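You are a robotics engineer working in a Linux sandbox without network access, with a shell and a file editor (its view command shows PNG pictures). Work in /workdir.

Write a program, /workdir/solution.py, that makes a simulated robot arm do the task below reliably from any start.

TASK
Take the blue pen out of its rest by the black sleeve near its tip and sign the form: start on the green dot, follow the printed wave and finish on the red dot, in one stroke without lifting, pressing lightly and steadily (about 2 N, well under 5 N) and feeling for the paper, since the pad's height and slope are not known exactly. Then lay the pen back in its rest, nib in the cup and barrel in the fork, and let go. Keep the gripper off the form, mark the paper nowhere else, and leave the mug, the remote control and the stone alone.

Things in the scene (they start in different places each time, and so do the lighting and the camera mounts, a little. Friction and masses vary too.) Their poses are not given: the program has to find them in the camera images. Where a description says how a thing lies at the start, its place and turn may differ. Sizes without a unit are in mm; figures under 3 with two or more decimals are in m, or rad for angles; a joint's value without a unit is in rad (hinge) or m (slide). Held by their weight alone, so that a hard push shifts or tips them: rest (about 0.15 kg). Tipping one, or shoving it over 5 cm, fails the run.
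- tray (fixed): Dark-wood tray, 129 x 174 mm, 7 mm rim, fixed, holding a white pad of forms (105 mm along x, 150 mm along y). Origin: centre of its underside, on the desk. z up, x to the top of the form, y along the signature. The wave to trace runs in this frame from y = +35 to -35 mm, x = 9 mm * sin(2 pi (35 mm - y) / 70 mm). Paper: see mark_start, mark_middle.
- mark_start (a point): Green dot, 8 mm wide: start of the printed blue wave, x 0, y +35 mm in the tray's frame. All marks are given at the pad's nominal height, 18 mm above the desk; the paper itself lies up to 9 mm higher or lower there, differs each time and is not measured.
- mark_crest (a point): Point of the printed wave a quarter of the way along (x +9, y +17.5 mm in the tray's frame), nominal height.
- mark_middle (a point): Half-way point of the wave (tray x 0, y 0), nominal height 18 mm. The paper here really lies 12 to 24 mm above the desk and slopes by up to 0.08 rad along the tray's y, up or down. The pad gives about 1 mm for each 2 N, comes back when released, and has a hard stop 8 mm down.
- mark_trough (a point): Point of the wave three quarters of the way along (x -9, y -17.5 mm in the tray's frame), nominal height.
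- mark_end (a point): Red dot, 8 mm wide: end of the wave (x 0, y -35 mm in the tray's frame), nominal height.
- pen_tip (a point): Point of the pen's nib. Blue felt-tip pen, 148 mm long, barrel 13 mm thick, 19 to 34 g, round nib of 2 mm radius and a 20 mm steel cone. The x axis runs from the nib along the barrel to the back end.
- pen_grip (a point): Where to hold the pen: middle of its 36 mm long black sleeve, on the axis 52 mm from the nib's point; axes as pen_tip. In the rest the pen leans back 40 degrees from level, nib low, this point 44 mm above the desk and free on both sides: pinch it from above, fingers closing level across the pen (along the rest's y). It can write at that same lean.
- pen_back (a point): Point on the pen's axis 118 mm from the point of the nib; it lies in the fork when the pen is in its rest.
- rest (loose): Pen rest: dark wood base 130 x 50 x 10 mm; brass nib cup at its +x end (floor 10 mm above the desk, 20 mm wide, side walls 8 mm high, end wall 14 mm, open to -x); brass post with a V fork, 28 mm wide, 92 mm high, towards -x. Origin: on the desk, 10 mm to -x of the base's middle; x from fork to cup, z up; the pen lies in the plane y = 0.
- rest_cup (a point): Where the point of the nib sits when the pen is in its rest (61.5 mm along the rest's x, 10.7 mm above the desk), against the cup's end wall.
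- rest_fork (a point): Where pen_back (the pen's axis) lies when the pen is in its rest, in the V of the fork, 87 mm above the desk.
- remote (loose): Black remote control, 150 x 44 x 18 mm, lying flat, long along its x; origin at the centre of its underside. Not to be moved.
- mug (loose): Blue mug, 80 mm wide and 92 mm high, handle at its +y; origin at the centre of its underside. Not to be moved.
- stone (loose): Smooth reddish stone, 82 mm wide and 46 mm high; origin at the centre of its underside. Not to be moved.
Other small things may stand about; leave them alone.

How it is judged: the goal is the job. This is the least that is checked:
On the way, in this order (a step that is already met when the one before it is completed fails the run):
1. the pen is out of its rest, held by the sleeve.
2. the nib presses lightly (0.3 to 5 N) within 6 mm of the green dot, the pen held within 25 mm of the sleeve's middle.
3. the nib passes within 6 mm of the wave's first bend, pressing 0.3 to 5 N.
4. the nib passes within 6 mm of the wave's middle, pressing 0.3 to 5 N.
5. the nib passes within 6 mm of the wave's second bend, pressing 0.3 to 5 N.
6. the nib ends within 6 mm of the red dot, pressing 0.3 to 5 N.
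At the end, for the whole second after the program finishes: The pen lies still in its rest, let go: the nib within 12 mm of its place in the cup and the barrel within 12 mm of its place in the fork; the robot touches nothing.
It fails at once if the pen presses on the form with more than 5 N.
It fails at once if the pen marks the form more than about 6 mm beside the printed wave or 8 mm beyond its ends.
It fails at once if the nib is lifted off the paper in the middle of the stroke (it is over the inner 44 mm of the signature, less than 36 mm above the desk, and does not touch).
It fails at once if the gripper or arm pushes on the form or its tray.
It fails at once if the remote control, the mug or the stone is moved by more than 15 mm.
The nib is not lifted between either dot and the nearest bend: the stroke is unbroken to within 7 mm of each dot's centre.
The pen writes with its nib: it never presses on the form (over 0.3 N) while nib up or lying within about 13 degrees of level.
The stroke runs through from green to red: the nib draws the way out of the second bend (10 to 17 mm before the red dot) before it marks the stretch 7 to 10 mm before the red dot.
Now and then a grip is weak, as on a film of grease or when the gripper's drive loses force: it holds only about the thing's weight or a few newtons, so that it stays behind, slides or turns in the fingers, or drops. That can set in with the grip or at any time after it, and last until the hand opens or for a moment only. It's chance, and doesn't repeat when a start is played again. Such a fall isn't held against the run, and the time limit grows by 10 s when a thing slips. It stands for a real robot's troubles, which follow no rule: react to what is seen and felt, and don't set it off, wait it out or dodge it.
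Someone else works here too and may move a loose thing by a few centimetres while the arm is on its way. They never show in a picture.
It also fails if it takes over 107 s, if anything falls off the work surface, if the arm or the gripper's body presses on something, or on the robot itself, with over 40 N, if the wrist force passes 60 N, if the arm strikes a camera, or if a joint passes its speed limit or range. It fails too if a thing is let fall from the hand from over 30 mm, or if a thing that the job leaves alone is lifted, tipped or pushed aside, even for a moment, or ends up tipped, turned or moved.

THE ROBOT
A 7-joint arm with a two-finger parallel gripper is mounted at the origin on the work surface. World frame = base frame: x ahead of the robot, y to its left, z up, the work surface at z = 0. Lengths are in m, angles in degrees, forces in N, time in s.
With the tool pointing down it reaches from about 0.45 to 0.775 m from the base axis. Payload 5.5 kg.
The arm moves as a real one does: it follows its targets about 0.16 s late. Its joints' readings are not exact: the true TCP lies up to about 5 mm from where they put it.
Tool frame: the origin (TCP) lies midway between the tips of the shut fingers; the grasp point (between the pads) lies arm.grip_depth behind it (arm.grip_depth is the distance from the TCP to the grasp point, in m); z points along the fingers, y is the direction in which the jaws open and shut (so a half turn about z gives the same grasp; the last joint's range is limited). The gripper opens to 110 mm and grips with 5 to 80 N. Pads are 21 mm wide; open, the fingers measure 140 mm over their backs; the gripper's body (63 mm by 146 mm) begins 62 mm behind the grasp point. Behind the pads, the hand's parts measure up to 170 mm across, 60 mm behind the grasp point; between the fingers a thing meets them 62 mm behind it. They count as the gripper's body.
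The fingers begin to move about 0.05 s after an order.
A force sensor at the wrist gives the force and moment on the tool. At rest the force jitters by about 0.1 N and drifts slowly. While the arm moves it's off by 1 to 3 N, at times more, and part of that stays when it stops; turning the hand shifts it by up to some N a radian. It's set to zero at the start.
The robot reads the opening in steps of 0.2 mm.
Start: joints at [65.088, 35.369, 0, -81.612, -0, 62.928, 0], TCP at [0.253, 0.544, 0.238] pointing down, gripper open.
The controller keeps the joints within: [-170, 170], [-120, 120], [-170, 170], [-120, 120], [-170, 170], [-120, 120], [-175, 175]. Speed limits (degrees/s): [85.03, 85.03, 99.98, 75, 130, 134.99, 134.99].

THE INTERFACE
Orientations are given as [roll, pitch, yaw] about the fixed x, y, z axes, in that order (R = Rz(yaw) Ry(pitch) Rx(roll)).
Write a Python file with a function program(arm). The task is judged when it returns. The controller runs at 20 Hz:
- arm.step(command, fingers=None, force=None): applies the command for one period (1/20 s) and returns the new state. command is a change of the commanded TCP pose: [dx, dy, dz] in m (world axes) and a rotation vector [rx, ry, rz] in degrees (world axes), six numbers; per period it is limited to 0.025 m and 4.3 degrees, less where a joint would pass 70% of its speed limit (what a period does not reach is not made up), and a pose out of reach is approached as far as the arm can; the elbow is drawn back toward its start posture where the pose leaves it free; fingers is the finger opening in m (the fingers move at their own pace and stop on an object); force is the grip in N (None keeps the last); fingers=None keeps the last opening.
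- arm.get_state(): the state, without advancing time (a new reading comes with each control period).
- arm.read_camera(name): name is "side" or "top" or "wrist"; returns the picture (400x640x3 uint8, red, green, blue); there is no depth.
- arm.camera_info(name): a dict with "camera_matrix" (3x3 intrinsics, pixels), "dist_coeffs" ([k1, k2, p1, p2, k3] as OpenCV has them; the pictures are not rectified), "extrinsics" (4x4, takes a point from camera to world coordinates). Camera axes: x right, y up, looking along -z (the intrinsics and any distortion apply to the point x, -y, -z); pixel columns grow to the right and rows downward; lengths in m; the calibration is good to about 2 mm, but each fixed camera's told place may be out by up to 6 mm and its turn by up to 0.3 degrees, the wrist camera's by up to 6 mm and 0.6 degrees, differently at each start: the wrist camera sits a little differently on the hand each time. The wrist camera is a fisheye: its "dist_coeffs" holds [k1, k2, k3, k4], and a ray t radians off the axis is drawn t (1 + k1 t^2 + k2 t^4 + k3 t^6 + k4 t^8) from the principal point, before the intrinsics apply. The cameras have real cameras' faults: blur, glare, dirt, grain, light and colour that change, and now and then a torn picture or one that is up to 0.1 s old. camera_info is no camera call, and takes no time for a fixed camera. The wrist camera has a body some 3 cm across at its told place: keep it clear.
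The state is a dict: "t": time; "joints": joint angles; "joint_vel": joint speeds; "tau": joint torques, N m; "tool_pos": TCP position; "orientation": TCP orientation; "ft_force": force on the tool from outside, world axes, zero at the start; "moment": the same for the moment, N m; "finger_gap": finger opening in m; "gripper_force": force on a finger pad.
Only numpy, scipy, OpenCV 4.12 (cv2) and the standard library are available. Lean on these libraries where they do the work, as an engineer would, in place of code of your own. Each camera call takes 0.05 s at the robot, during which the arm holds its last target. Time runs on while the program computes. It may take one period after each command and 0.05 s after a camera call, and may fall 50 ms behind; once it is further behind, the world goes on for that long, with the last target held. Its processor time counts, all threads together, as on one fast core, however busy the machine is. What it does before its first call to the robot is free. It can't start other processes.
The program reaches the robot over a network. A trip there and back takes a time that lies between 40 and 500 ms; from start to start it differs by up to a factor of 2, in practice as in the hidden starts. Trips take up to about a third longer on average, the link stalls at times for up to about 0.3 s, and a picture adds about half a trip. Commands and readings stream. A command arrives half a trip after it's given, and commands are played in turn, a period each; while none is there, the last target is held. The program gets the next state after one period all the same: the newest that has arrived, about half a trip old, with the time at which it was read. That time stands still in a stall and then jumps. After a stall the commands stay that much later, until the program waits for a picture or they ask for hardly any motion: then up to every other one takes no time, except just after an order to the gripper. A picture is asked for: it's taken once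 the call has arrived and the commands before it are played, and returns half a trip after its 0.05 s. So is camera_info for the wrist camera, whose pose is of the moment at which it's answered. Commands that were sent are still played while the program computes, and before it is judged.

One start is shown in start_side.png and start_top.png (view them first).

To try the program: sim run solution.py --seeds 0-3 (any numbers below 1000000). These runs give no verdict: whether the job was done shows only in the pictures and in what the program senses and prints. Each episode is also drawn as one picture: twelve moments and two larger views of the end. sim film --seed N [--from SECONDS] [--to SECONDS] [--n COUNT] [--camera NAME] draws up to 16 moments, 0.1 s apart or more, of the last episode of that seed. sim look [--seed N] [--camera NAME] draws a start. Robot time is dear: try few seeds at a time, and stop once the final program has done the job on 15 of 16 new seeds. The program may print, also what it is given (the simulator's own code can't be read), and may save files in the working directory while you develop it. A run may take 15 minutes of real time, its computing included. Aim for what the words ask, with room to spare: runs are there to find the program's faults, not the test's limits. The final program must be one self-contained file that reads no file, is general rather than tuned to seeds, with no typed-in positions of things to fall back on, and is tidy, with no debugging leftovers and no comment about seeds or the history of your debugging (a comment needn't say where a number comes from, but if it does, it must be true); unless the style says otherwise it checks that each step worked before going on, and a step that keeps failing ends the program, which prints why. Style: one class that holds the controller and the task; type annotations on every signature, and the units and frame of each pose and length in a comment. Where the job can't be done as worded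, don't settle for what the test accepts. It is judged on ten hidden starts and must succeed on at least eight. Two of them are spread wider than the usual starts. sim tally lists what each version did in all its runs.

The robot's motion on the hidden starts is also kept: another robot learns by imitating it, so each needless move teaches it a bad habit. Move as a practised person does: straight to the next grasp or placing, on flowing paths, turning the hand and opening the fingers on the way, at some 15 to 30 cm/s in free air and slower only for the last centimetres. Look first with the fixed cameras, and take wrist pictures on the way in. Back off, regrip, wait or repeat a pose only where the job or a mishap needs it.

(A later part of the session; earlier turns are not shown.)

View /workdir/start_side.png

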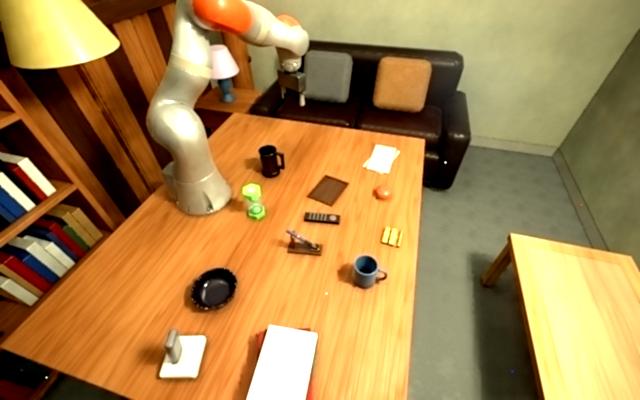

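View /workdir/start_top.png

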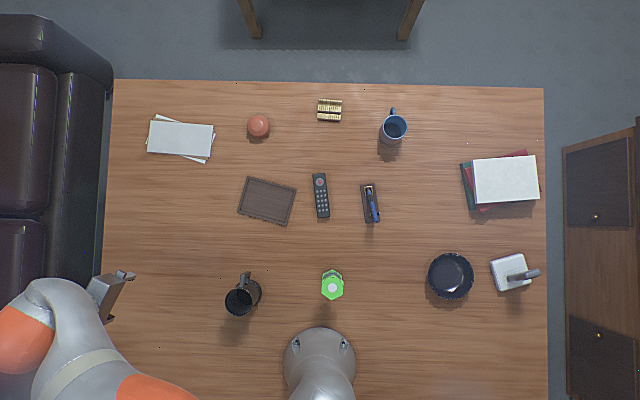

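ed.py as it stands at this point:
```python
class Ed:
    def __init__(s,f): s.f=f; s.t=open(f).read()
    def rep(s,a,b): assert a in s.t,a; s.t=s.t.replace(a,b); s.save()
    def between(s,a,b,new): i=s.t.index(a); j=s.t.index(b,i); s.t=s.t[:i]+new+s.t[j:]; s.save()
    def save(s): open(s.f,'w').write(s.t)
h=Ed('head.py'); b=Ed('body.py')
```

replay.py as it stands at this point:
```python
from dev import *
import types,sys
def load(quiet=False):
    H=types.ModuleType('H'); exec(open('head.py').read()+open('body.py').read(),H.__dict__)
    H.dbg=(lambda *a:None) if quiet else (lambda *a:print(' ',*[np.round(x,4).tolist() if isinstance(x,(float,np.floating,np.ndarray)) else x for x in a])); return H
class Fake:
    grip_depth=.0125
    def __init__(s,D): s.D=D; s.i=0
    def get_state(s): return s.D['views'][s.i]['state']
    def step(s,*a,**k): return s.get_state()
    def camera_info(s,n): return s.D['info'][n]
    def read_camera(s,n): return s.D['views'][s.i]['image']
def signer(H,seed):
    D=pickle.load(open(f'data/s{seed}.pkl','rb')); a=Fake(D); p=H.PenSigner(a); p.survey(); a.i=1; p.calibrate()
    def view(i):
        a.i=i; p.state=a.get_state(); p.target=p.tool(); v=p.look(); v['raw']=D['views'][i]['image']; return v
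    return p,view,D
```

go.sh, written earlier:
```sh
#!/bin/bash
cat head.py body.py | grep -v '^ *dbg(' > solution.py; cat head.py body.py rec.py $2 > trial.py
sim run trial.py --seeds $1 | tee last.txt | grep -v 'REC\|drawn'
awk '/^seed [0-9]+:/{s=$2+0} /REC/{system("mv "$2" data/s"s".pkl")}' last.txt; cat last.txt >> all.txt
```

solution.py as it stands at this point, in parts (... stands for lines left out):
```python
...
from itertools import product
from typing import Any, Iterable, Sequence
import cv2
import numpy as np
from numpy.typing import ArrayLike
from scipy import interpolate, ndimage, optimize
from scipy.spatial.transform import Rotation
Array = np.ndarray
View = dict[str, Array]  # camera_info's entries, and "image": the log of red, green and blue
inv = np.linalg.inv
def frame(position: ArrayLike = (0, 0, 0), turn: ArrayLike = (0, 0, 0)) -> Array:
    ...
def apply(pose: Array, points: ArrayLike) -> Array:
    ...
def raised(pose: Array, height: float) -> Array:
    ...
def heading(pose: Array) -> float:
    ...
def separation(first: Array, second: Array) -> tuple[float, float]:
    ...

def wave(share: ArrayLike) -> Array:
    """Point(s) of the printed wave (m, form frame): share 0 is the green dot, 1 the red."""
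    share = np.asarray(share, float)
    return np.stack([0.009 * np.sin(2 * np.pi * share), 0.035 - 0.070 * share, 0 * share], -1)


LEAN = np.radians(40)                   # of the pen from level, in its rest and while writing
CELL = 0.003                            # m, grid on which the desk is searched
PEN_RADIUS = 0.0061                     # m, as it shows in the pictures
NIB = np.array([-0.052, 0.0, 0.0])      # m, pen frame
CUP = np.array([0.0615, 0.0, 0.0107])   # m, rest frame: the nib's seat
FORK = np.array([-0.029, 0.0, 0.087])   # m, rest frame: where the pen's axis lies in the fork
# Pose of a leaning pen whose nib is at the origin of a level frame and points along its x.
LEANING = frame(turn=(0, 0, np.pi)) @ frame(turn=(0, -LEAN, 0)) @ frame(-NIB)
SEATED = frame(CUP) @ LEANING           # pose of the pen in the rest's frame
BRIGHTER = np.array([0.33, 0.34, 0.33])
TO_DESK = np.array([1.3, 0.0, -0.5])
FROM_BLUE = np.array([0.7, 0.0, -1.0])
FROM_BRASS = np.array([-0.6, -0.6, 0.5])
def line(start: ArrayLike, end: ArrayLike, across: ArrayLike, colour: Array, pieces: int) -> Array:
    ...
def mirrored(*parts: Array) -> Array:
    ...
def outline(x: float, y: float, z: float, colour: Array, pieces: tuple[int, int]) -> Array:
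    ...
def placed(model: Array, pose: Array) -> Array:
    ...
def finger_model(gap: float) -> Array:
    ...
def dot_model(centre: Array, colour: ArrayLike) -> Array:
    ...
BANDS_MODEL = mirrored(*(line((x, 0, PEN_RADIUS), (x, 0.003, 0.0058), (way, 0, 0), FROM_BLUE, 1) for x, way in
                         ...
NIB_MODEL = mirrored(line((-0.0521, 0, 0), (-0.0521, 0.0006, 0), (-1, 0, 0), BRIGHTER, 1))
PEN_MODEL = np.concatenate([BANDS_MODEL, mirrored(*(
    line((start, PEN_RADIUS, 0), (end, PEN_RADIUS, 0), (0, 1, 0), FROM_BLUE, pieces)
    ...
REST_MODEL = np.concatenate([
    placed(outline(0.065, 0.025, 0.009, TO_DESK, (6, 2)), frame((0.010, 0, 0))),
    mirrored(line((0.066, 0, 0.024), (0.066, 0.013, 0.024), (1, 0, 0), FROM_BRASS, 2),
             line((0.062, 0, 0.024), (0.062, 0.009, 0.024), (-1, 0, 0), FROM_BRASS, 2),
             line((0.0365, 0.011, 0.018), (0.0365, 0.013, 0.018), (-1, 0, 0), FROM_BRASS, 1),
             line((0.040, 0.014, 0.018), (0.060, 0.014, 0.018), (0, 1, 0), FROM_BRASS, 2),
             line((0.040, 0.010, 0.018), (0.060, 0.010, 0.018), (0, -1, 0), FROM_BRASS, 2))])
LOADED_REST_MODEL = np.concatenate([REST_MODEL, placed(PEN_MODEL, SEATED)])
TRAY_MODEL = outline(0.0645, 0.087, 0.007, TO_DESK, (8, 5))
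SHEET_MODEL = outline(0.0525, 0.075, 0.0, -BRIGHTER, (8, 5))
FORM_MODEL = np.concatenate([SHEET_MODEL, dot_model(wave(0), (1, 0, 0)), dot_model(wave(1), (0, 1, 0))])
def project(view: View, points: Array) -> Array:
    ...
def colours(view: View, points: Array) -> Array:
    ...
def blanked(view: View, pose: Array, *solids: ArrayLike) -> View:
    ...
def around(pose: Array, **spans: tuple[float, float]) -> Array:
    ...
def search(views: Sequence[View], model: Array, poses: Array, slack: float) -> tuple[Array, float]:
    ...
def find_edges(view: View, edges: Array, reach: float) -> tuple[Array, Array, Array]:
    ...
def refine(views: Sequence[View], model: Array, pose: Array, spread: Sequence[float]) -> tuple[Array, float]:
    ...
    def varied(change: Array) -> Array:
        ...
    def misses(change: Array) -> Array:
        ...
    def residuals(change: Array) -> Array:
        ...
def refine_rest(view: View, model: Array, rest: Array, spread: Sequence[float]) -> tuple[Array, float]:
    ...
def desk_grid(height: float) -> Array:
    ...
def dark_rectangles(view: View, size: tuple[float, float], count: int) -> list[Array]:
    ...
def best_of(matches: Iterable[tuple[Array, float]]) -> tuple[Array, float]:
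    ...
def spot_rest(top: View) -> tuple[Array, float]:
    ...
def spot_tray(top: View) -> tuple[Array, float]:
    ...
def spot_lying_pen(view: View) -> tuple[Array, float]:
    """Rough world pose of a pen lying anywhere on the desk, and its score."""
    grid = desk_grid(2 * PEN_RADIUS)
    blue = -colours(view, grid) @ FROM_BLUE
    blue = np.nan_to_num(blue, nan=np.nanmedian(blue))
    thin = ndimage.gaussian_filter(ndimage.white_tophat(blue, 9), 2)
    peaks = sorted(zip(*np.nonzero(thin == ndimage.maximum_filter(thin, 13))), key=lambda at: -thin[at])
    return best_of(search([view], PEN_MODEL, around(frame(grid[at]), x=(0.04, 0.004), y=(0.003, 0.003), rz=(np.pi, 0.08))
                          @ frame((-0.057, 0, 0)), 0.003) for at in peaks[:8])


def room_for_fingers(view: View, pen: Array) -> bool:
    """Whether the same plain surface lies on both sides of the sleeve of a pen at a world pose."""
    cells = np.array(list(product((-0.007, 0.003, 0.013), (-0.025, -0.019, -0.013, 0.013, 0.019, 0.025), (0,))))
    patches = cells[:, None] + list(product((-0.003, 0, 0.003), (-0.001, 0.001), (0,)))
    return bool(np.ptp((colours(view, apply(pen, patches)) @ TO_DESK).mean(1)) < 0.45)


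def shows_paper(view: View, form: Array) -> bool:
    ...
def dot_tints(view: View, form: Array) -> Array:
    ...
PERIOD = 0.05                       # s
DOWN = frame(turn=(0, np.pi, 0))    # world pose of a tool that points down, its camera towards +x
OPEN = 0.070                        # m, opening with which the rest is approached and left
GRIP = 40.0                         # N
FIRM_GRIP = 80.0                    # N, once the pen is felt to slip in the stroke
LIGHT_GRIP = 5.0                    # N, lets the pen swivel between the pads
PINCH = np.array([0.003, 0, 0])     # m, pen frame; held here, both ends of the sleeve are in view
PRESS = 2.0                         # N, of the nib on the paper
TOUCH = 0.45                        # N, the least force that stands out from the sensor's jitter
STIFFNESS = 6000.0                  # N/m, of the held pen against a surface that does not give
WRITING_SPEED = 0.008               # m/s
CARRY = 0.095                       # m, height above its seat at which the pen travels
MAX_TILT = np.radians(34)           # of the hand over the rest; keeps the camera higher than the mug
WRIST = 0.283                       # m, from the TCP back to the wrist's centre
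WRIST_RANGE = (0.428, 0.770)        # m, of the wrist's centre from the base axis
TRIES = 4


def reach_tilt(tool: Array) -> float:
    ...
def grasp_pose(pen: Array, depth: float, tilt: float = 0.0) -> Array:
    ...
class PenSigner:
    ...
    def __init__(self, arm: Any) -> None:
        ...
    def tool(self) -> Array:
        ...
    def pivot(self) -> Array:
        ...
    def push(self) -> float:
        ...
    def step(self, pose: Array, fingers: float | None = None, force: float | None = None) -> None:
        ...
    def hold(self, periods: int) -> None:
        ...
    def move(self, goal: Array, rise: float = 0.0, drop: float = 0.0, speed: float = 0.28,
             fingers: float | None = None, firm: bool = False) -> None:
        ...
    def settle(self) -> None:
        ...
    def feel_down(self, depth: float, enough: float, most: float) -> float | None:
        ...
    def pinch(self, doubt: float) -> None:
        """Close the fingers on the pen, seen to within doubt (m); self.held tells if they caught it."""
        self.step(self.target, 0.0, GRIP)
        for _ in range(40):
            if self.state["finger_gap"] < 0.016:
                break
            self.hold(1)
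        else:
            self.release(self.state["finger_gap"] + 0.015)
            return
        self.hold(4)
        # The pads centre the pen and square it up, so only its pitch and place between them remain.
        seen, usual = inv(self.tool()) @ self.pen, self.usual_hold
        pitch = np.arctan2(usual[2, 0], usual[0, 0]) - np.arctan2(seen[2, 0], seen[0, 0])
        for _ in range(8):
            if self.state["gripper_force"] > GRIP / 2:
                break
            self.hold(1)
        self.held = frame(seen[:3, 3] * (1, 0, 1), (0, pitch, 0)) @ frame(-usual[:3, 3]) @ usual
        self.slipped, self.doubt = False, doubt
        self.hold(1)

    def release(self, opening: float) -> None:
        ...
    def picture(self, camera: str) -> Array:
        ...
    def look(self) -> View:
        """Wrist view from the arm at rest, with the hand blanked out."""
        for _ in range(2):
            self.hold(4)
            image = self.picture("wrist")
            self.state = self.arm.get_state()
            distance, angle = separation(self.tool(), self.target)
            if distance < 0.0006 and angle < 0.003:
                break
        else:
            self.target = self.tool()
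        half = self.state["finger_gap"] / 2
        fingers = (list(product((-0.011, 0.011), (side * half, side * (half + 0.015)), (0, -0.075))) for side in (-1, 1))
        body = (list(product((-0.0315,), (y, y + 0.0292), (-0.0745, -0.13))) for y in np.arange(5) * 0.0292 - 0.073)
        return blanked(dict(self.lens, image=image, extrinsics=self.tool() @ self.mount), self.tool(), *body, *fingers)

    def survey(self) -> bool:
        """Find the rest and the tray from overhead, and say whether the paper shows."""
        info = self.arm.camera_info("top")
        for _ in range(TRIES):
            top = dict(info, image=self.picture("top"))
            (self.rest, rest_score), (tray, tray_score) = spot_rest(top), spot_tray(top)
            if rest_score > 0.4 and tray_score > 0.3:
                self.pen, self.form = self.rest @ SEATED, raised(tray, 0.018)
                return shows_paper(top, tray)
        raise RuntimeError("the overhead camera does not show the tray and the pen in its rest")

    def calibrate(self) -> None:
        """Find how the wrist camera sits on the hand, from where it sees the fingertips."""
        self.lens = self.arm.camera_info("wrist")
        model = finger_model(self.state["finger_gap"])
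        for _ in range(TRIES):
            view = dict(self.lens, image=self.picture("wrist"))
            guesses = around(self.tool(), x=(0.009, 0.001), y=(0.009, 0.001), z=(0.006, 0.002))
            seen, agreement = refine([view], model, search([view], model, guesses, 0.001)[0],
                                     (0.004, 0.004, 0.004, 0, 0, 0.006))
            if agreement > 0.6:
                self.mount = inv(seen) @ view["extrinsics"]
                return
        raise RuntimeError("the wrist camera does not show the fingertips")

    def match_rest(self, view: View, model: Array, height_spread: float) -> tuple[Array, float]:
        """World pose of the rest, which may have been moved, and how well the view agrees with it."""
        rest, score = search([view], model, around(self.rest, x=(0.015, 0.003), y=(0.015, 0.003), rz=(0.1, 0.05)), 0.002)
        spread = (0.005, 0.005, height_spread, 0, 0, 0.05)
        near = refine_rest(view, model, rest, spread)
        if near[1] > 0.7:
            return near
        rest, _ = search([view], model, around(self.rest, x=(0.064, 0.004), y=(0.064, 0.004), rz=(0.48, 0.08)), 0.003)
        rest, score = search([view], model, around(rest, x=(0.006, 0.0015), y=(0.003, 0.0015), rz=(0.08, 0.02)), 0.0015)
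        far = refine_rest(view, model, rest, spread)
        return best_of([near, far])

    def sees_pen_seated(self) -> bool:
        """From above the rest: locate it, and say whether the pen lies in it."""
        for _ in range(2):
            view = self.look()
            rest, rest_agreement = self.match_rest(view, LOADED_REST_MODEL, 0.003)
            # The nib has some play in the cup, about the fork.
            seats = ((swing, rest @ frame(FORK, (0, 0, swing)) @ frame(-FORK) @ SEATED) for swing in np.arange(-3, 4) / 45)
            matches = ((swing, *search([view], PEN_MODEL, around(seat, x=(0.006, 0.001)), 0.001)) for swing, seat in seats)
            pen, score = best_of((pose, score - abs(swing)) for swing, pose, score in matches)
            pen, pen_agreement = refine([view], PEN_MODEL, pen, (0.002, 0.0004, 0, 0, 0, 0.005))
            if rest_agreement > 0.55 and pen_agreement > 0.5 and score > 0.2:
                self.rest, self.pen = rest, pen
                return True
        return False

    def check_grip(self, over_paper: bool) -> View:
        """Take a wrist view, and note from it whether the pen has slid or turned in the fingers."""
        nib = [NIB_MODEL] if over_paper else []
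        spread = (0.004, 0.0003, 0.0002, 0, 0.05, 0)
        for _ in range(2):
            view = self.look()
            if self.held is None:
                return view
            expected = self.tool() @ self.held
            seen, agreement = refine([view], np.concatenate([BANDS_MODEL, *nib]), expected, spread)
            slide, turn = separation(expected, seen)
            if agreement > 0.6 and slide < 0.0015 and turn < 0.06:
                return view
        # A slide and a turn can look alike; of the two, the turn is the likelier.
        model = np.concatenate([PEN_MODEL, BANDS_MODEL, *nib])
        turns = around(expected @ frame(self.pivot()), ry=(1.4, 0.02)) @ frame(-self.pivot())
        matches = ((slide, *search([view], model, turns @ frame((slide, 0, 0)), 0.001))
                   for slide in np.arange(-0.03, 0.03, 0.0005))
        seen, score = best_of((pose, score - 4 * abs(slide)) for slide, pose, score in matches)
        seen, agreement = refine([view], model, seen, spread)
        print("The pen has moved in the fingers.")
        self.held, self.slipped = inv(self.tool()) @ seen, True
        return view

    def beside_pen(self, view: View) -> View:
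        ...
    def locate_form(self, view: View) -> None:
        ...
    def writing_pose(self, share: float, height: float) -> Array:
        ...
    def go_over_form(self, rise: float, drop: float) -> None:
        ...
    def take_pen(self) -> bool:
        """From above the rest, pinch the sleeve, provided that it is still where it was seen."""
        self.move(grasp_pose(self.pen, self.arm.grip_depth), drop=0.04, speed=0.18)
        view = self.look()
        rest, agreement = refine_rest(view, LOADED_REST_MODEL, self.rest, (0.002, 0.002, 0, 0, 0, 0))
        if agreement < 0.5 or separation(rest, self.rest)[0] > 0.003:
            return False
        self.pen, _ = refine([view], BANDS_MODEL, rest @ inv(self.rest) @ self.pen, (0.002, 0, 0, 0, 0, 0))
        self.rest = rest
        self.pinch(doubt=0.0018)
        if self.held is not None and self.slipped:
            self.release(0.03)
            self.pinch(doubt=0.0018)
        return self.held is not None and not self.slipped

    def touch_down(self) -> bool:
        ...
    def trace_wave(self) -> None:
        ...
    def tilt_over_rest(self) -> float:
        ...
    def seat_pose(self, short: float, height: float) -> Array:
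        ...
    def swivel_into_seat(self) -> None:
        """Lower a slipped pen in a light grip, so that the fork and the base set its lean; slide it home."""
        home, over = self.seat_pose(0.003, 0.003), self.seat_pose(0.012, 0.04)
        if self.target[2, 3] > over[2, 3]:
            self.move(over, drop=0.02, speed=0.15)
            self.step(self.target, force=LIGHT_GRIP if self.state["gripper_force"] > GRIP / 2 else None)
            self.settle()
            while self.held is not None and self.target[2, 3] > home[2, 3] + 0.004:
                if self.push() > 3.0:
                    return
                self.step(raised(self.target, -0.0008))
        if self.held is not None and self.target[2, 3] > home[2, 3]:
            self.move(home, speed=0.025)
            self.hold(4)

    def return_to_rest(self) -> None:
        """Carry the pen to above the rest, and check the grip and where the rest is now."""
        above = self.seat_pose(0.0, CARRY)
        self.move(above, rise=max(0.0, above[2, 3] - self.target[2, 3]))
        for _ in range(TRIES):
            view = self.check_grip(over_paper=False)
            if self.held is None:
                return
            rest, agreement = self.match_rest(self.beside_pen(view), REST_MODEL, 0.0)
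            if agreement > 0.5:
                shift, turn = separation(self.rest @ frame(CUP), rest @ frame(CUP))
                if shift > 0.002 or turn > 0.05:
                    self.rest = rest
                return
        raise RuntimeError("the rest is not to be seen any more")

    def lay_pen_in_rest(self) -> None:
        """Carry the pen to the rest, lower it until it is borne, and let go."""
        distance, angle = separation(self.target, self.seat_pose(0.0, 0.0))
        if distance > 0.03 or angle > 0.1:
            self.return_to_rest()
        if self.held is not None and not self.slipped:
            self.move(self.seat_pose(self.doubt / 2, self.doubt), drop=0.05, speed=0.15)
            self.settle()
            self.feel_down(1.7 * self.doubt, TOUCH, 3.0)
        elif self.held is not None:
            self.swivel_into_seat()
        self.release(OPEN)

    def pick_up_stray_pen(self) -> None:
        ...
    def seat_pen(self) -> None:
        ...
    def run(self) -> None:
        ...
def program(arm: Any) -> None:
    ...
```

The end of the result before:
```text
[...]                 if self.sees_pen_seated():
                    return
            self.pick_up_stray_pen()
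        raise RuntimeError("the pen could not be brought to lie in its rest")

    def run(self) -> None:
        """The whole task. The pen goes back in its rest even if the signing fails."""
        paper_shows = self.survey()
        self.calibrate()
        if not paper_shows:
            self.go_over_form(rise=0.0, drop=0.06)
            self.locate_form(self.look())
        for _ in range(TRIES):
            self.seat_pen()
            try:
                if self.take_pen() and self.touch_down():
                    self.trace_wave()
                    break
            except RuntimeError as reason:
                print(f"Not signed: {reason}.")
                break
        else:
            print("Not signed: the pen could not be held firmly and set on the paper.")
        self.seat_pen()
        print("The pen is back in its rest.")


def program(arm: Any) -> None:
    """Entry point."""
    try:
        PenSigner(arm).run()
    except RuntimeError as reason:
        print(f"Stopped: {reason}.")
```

```bash
cd /workdir; sed -i '/^ *dbg(/d' head.py body.py; python3 - <<'E'
from ed import *
b.between("        if agreement < 0.5 or separation(rest, self.rest)","        self.pinch(doubt=0.0018)",'''        pen, bands = refine([view], BANDS_MODEL, rest @ inv(self.rest) @ self.pen, (0.002, 0, 0, 0, 0, 0))
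        if agreement + bands < 1.05 or separation(pen, self.pen)[0] > 0.003:
            return False
        self.rest, self.pen = rest, pen
''')
b.between("        self.hold(4)\n        # The pads","        self.held = frame(seen",'''        for _ in range(8):
            if self.state["gripper_force"] > GRIP / 2:
                break
            self.hold(1)
        # The pads centre the pen and square it up, so only its pitch and place between them remain.
        seen, usual = inv(self.tool()) @ self.pen, self.usual_hold
        pitch = np.arctan2(usual[2, 0], usual[0, 0]) - np.arctan2(seen[2, 0], seen[0, 0])
''')
b.between("        for _ in range(TRIES):\n            view = self.check_grip(over_paper=False)","    def lay_pen_in_rest",'''        moved = False
        for _ in range(TRIES):
            view = self.check_grip(over_paper=False)
            if self.held is None:
                return
            rest, agreement = self.match_rest(self.beside_pen(view), REST_MODEL, 0.0)
            if agreement < 0.45:
                continue
            if moved:
                self.rest = rest
                return
            shift, turn = separation(self.rest @ frame(CUP), rest @ frame(CUP))
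            if shift < 0.0025 and turn < 0.12:
                return
            # The fingers hide half of the rest; its new heading is better seen from further back.
            print("The rest has been moved.")
            self.rest, moved = rest, True
            self.move(self.seat_pose(0.05, CARRY))
        raise RuntimeError("the rest is not to be seen any more")

''')
b.between("        half = self.state","    def survey",'''        half = self.state["finger_gap"] / 2
        hand = [product((-0.011, 0.011), (side * half, side * (half + 0.015)), (0, -0.075)) for side in (-1, 1)]
        hand += [product((-0.0315,), (y, y + 0.0292), (-0.0745, -0.13)) for y in np.arange(5) * 0.0292 - 0.073]
        view = dict(self.lens, image=image, extrinsics=self.tool() @ self.mount)
        return blanked(view, self.tool(), *map(list, hand))

''')
b.between("        rest, score = search([view], model, around(self.rest, x=(0.015","    def sees_pen_seated",'''        spread = (0.005, 0.005, height_spread, 0, 0, 0.05)
        guesses = around(self.rest, x=(0.015, 0.003), y=(0.015, 0.003), rz=(0.1, 0.05))
        near = refine_rest(view, model, search([view], model, guesses, 0.002)[0], spread)
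        if near[1] > 0.7:
            return near
        guesses = around(self.rest, x=(0.064, 0.004), y=(0.064, 0.004), rz=(0.48, 0.08))
        rough, _ = search([view], model, guesses, 0.003)
        guesses = around(rough, x=(0.006, 0.0015), y=(0.003, 0.0015), rz=(0.08, 0.02))
        return best_of([near, refine_rest(view, model, search([view], model, guesses, 0.0015)[0], spread)])

''')
b.rep('''"""World pose of the rest, which may have been moved, and how well the view agrees with it."""''','''"""World pose of the rest, which may have been moved, and how well the view agrees with it.

        height_spread: how far (m) the desk's height under it may still be out.
        """''')
b.between("            seats = ((swing","            pen, score = best_of",'''            seats = {swing: around(rest @ frame(FORK, (0, 0, swing)) @ frame(-FORK) @ SEATED, x=(0.006, 0.001))
                     for swing in np.linspace(-0.066, 0.066, 7)}
            matches = ((swing, *search([view], PEN_MODEL, poses, 0.001)) for swing, poses in seats.items())
''')
b.rep("seen, score = best_of((pose, score - 4","seen, _ = best_of((pose, score - 4");b.rep("seen, agreement = refine([view], model, seen, spread)","seen, _ = refine([view], model, seen, spread)")
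b.rep("        view = self.look()\n        pen, score = spot_lying_pen(view)","        pen, score = spot_lying_pen(self.look())")
b.rep("MAX_TILT = np.radians(34)           # of","MAX_TILT = np.radians(34)           # rad, of")
h.rep("# of the pen from level","# rad, of the pen from level")
h.between("    return best_of(search([view], PEN_MODEL, around(frame(grid","def room_for",'''    barrels = (around(frame(grid[at]), x=(0.04, 0.004), y=(0.003, 0.003), rz=(np.pi, 0.08)) for at in peaks[:8])
    return best_of(search([view], PEN_MODEL, poses @ frame((-0.057, 0, 0)), 0.003) for poses in barrels)


''')
E
cat head.py body.py > solution.py; awk 'length>120' solution.py
python3 - <<'E' | grep -v weak
from replay import *
H=load(1)
for s in 'b0 b1 b2 b3 b4 b5 b6 b7 b9 10 15 d13 c12'.split():
    p,view,D=signer(H,s); view(2); p.sees_pen_seated(); R=p.rest;P=p.pen;v=view(3);o=[]
    for d in [0,*np.arange(.006,.04,.002),*-np.arange(.006,.04,.002)]:
        r,a=H.refine_rest(v,H.LOADED_REST_MODEL,R@H.frame((d,0,0)),(.002,.002,0,0,0,0)); o.append(a+H.refine([v],H.BANDS_MODEL,r@H.inv(R)@P,(.002,0,0,0,0,0))[1])
    print(s,round(o[0],2),round(max(o[1:]),2))
E
sim run solution.py --seeds 100-105
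```

```text
b0 1.57 0.96
b1 1.72 1.19
b2 1.57 0.69
b3 1.61 0.95
b4 1.61 1.27
b5 1.52 1.25
b6 1.72 1.4
b7 1.69 1.17
b9 1.57 0.73
10 1.69 1.06
15 1.74 0.97
d13 1.52 0.98
c12 1.66 1.02
seed 100: ran (42.06 s, 0.54 s of it while the program computed)
  peaks (forces smoothed over 0.04 s; joint_speed as a share of its limit): {'wrist_N': 2.64, 'joint_speed': 0.41}
  printed:
    Signed, pressing 2.0 N on average (1.3 to 2.6 N).
    The pen is back in its rest.
seed 101: ran (36.5 s, 0.16 s of it while the program computed)
  peaks (forces smoothed over 0.04 s; joint_speed as a share of its limit): {'wrist_N': 3.81, 'joint_speed': 0.32}
  printed:
    Signed, pressing 2.0 N on average (1.5 to 2.6 N).
    The pen is back in its rest.
seed 102: ran (41.39 s, 0.26 s of it while the program computed)
  peaks (forces smoothed over 0.04 s; joint_speed as a share of its limit): {'wrist_N': 2.74, 'joint_speed': 0.38}
  printed:
    Signed, pressing 2.0 N on average (1.3 to 2.5 N).
    The pen is back in its rest.
seed 103: ran (33.7 s, 0.11 s of it while the program computed)
  peaks (forces smoothed over 0.04 s; joint_speed as a share of its limit): {'wrist_N': 2.67, 'joint_speed': 0.37}
  printed:
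    Signed, pressing 2.0 N on average (1.4 to 2.7 N).
    The pen is back in its rest.
seed 104: ran (35.67 s, 0.19 s of it while the program computed)
  peaks (forces smoothed over 0.04 s; joint_speed as a share of its limit): {'wrist_N': 2.65, 'joint_speed': 0.31}
  printed:
    Signed, pressing 1.7 N on average (1.2 to 2.4 N).
    The pen is back in its rest.
seed 105: ran (37.07 s, 0.33 s of it while the program computed)
  peaks (forces smoothed over 0.04 s; joint_speed as a share of its limit): {'wrist_N': 2.66, 'joint_speed': 0.33}
  printed:
    Signed, pressing 2.0 N on average (1.5 to 2.6 N).
    The pen is back in its rest.
seed 100 drawn, picture: /workdir/pics/film_35_100.png
seed 101 drawn, picture: /workdir/pics/film_35_101.png
seed 102 drawn, picture: /workdir/pics/film_35_102.png
seed 103 drawn, picture: /workdir/pics/film_35_103.png
seed 104 drawn, picture: /workdir/pics/film_35_104.png
seed 105 drawn, picture: /workdir/pics/film_35_105.png
6 run
```

View /workdir/pics/film_35_100.png

```bash
cd /workdir; sim run solution.py --seeds 106-110 | grep -v drawn;  sim run solution.py --seeds 111-115 | grep -v drawn
```

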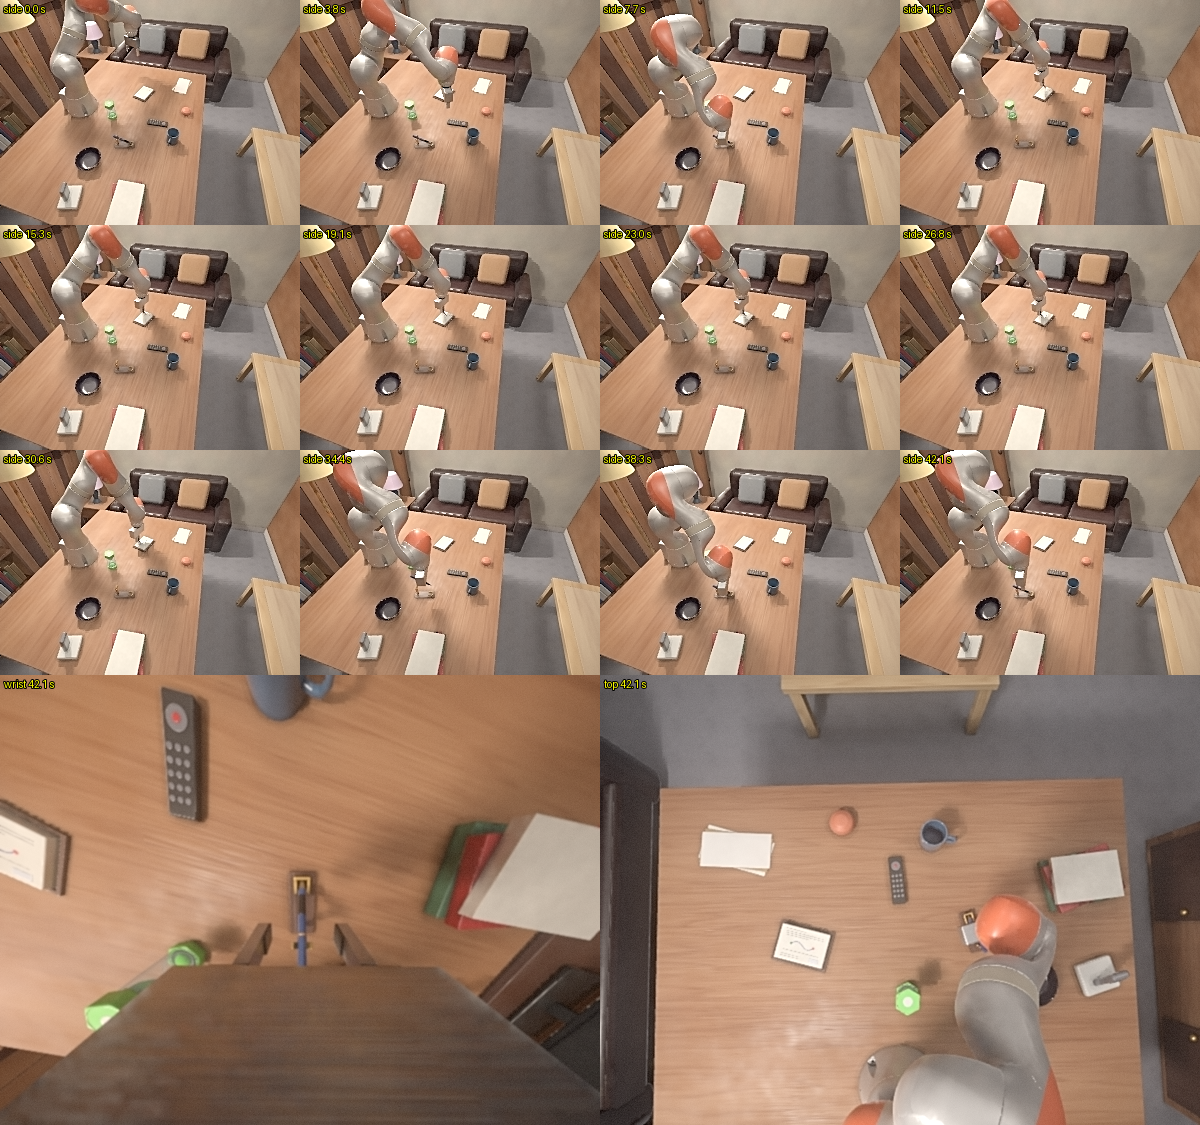

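```text
seed 106: ran (8.37 s, 0.12 s of it while the program computed)
  peaks (forces smoothed over 0.04 s; joint_speed as a share of its limit): {'wrist_N': 3.75, 'joint_speed': 0.31}
  printed:
    Stopped: there is no paper to write on where the wave should be.
seed 107: ran (40.78 s, 0.16 s of it while the program computed)
  peaks (forces smoothed over 0.04 s; joint_speed as a share of its limit): {'wrist_N': 3.76, 'joint_speed': 0.32}
  printed:
    Signed, pressing 2.0 N on average (1.4 to 2.7 N).
    The pen is back in its rest.
seed 108: ran (38.35 s, 0.11 s of it while the program computed)
  peaks (forces smoothed over 0.04 s; joint_speed as a share of its limit): {'wrist_N': 3.14, 'joint_speed': 0.33}
  printed:
    Signed, pressing 2.0 N on average (1.4 to 2.6 N).
    The pen is back in its rest.
seed 109: ran (8.03 s, 0.11 s of it while the program computed)
  peaks (forces smoothed over 0.04 s; joint_speed as a share of its limit): {'wrist_N': 2.66, 'joint_speed': 0.32}
  printed:
    Stopped: there is no paper to write on where the wave should be.
seed 110: ran (35.61 s, 0.18 s of it while the program computed)
  peaks (forces smoothed over 0.04 s; joint_speed as a share of its limit): {'wrist_N': 3.8, 'joint_speed': 0.34}
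  printed:
    Signed, pressing 2.0 N on average (1.1 to 2.6 N).
    The pen is back in its rest.
5 run
seed 111: ran (40.17 s, 0.4 s of it while the program computed)
  peaks (forces smoothed over 0.04 s; joint_speed as a share of its limit): {'wrist_N': 3.02, 'joint_speed': 0.39}
  printed:
    Signed, pressing 2.0 N on average (1.5 to 2.5 N).
    The pen is back in its rest.
seed 112: ran (21.65 s, 0.21 s of it while the program computed)
  peaks (forces smoothed over 0.04 s; joint_speed as a share of its limit): {'wrist_N': 2.65, 'joint_speed': 0.34}
  printed:
    Not signed: there is no paper to write on where the wave should be.
    The pen is back in its rest.
seed 113: ran (6.5 s, 0.11 s of it while the program computed)
  peaks (forces smoothed over 0.04 s; joint_speed as a share of its limit): {'wrist_N': 2.53, 'joint_speed': 0.25}
  printed:
    Stopped: there is no paper to write on where the wave should be.
seed 114: stopped at 7.75 s: the force at the wrist passed 60 N (7.75 s, 0.16 s of it while the program computed)
  peaks (forces smoothed over 0.04 s; joint_speed as a share of its limit): {'wrist_N': 60.75, 'joint_speed': 0.27}
  printed:
    The grip has gone weak.
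seed 115: ran (9.06 s, 0.12 s of it while the program computed)
  peaks (forces smoothed over 0.04 s; joint_speed as a share of its limit): {'wrist_N': 3.77, 'joint_speed': 0.35}
  printed:
    Stopped: there is no paper to write on where the wave should be.
5 run
```

```bash
cd /workdir; python3 - <<'E'
import cv2,glob,numpy as np
I=[cv2.imread(glob.glob(f'pics/film_*_{s}.png')[0])[675:,:] for s in (106,109,113,115,112)]
cv2.imwrite('z.png',np.vstack([np.hstack([i[:,:600] for i in I[:3]]),np.hstack([I[3][:,:600],I[4]])]))
E
cp $(sim film --seed 114 --from 5.3 --to 7.75 --n 16 --camera wrist | cut -d' ' -f2) z1.png; cp $(sim film --seed 114 --from 6 --to 7.75 --n 4 | cut -d' ' -f2) z2.png
```

View /workdir/z.png

View /workdir/z1.png

View /workdir/z2.png

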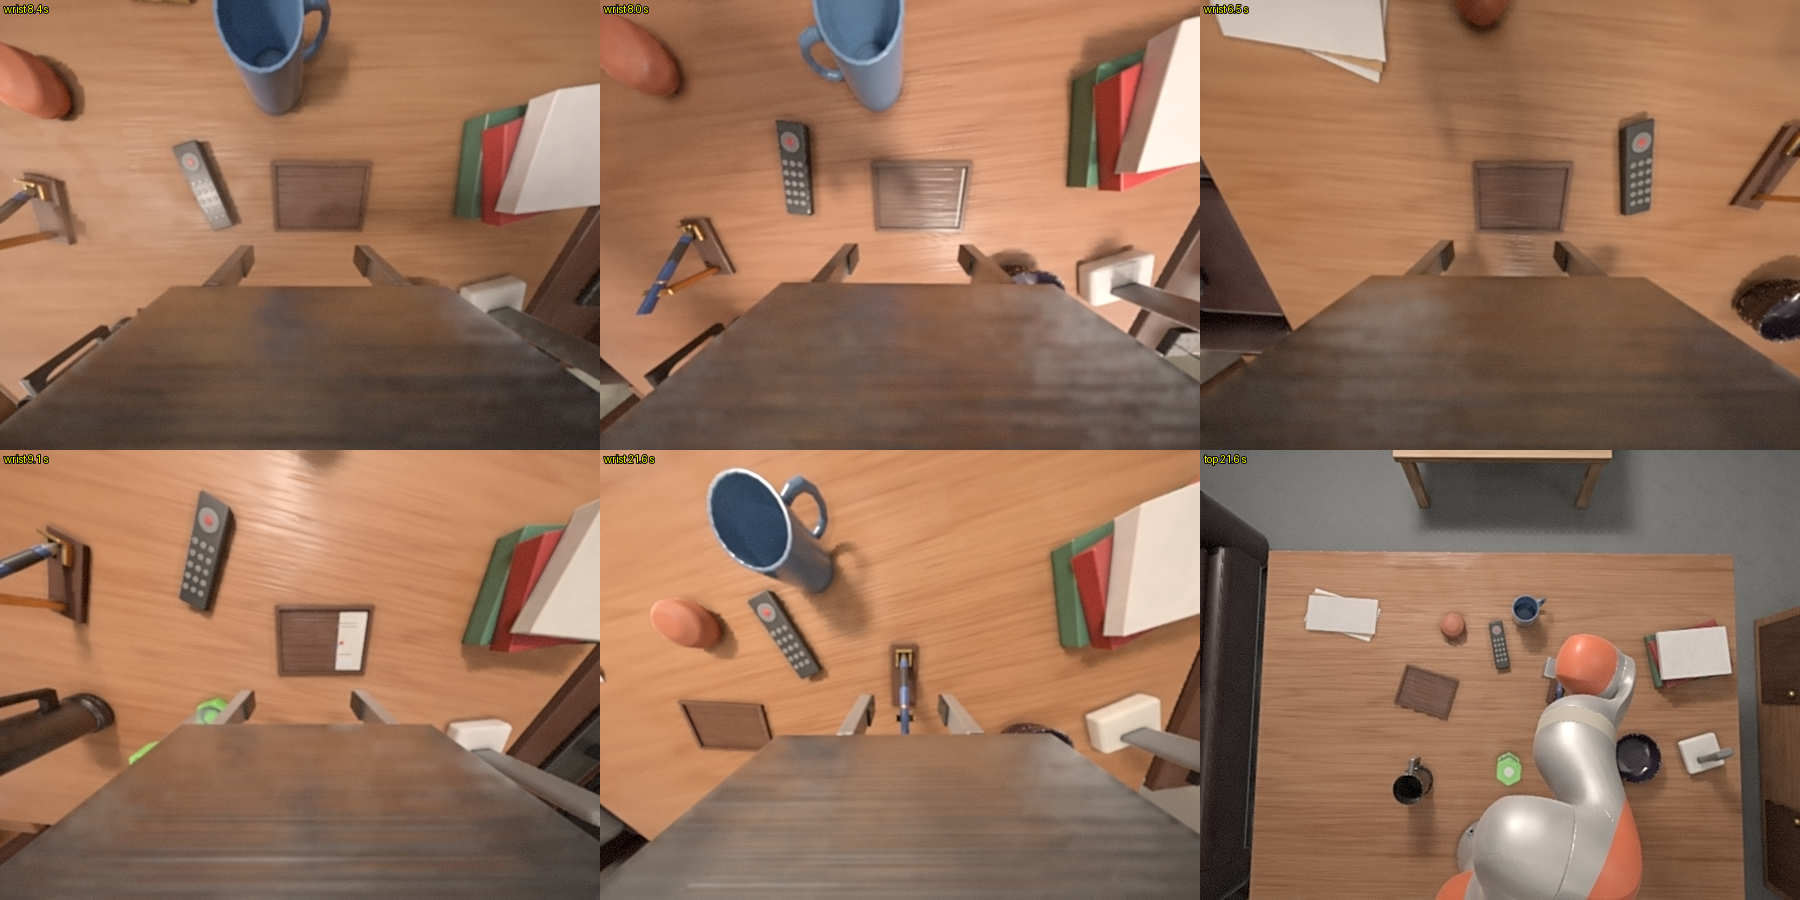

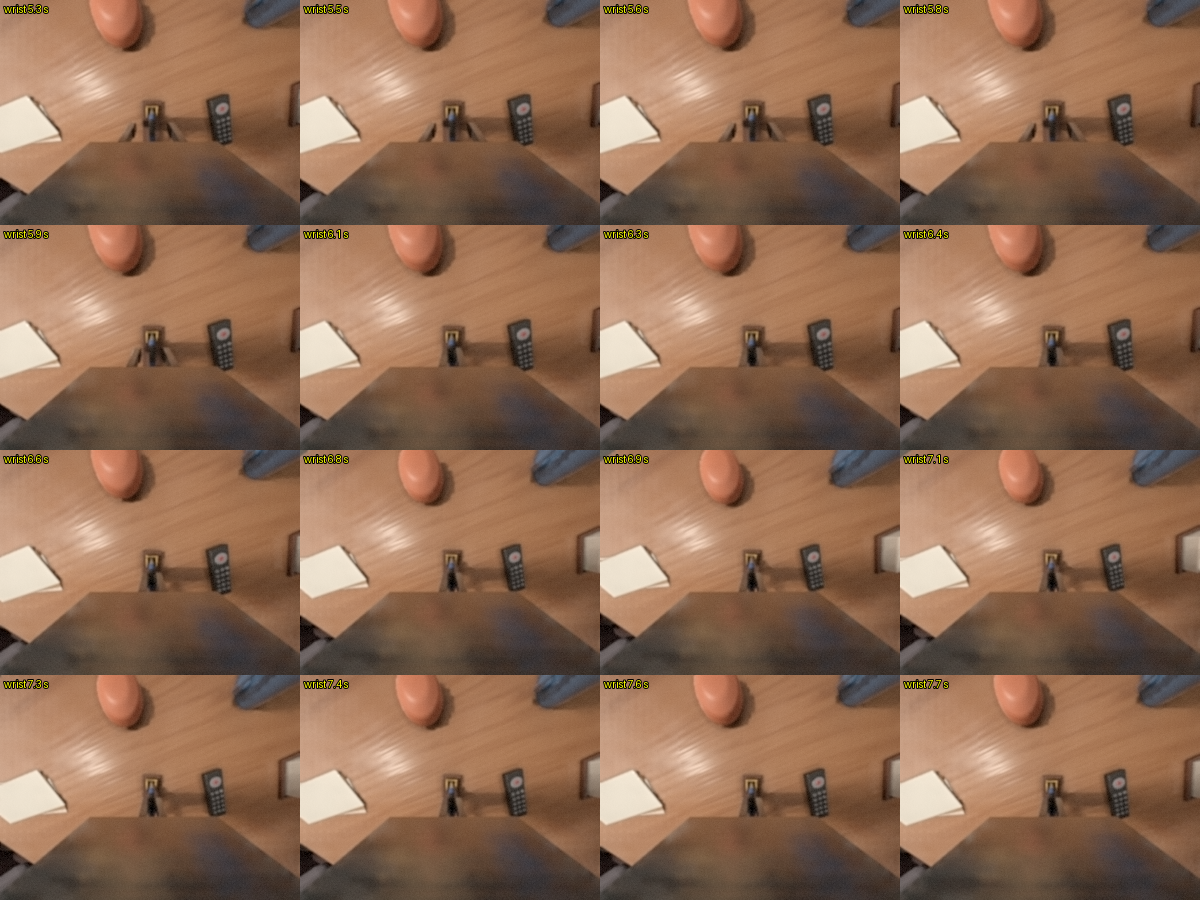

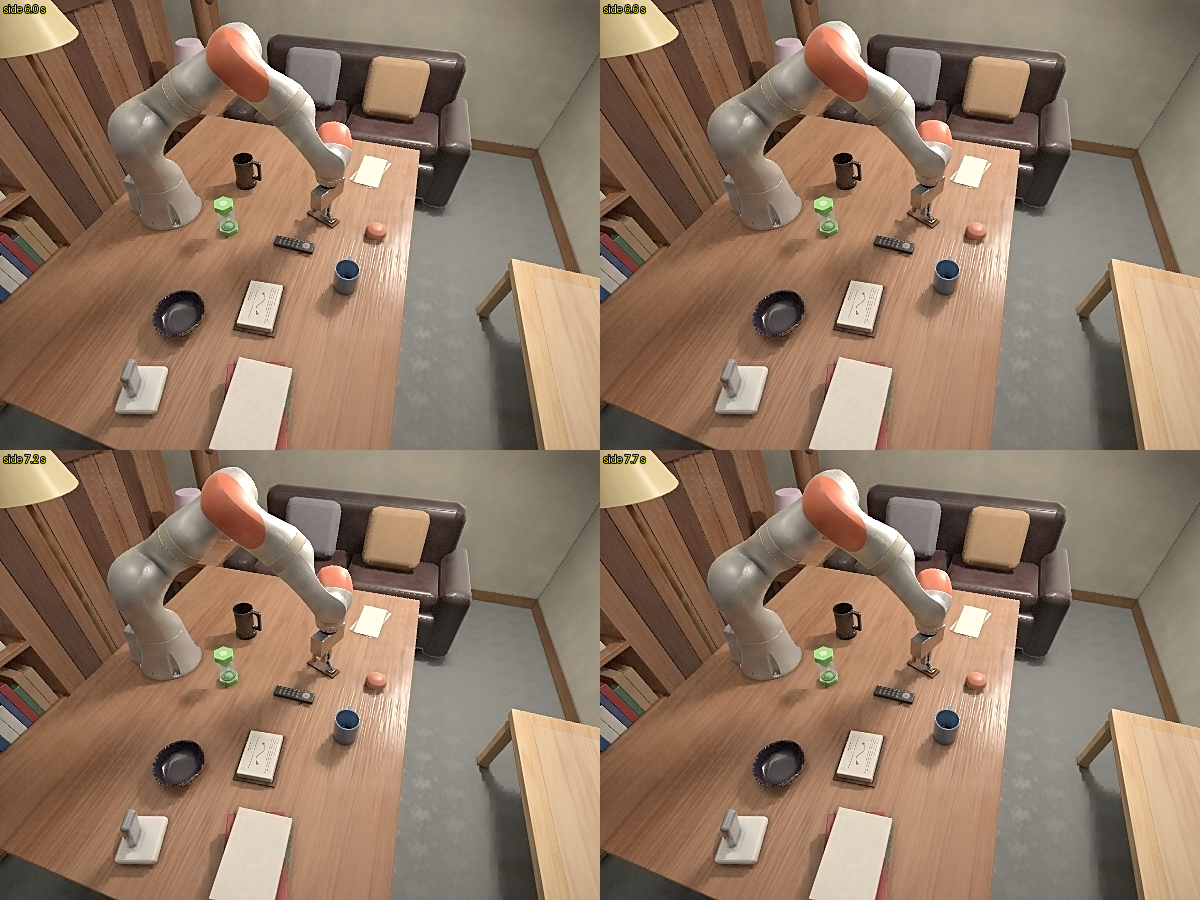

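```bash
cd /workdir; python3 - <<'E'
from ed import *
b.between("        if self.target[2, 3] > over[2, 3]:","    def return_to_rest",'''        if self.target[2, 3] < home[2, 3] + 0.015:
            return      # The pen has hardly left its seat: it only needs letting go.
        if self.target[2, 3] > over[2, 3]:
            self.move(over, drop=0.5 * (self.target[2, 3] - over[2, 3]), speed=0.15)
        self.settle()
        for _ in range(120):
            if self.held is None or self.push() > 3.0:
                return
            if self.state["gripper_force"] > 2 * LIGHT_GRIP:
                self.step(self.target, force=LIGHT_GRIP)
            elif self.state["finger_gap"] < 0.012:
                return  # The fingertips are closing over the pen and would press on it.
            elif self.target[2, 3] > home[2, 3] + 0.004:
                self.step(raised(self.target, -0.0006))
            else:
                self.move(home, speed=0.025)
                self.hold(4)
                return

''')
b.between("        distance, angle = separation(self.target, self.seat_pose","        if self.held is not None and not self.slipped:\n            self.move(self.seat_pose",'''        slipped_over_seat = self.slipped and np.linalg.norm((self.target - self.seat_pose(0, 0))[:2, 3]) < 0.015
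        if not slipped_over_seat:
            self.return_to_rest()
''')
E
cat > inj2.py <<'E'
_step=_Rec.step
def _inj(s,c,fingers=None,force=None):
    st=s.a.get_state(); n=getattr(s,'n',None)
    if n is None and st['gripper_force']>20: s.n=0
    elif n is not None and n<500:
        s.n+=1
        if fingers: s.n=500
        elif s.n in PLAN: fingers,force=PLAN[s.n]
    return _step(s,c,fingers,force)
_Rec.step=_inj
def _program(arm):
    p=PenSigner(arm); p.survey(); p.calibrate(); p.seat_pen()
    print('take',p.take_pen() and p.touch_down(), p.target[2,3]); p.seat_pen(); print('seated',p.state['t'])
E
for plan in "{1:(.0135,None),9:(0.,None)}" "{3:(.0135,None),9:(0.,None)}" "{3:(None,5)}" "{5:(.0133,5),8:(0.,None)}"; do (cat inj2.py; echo "PLAN=$plan")>i1.py; ./go.sh 114 i1.py; done
```

```text
seed 114: ran (10.15 s, 0.21 s of it while the program computed)
  peaks (forces smoothed over 0.04 s; joint_speed as a share of its limit): {'wrist_N': 2.61, 'joint_speed': 0.27}
  printed:
    The grip has gone weak.
    take False 0.09212239905762427
    The pen slipped out of the fingers.
    seated 8.7083
1 run
seed 114: ran (10.13 s, 0.15 s of it while the program computed)
  peaks (forces smoothed over 0.04 s; joint_speed as a share of its limit): {'wrist_N': 2.61, 'joint_speed': 0.27}
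  printed:
    The grip has gone weak.
    take False 0.09919846458981456
    The pen slipped out of the fingers.
    seated 8.7417
1 run
seed 114: ran (15.9 s, 0.42 s of it while the program computed)
  peaks (forces smoothed over 0.04 s; joint_speed as a share of its limit): {'wrist_N': 2.61, 'joint_speed': 0.27}
  printed:
    The grip has gone weak.
    take False 0.09203464077845368
    seated 14.475
1 run
seed 114: ran (15.39 s, 0.49 s of it while the program computed)
  peaks (forces smoothed over 0.04 s; joint_speed as a share of its limit): {'wrist_N': 9.56, 'joint_speed': 0.27}
  printed:
    The grip has gone weak.
    take False 0.10465177570497092
    The pen has moved in the fingers.
    seated 13.9583
1 run
```

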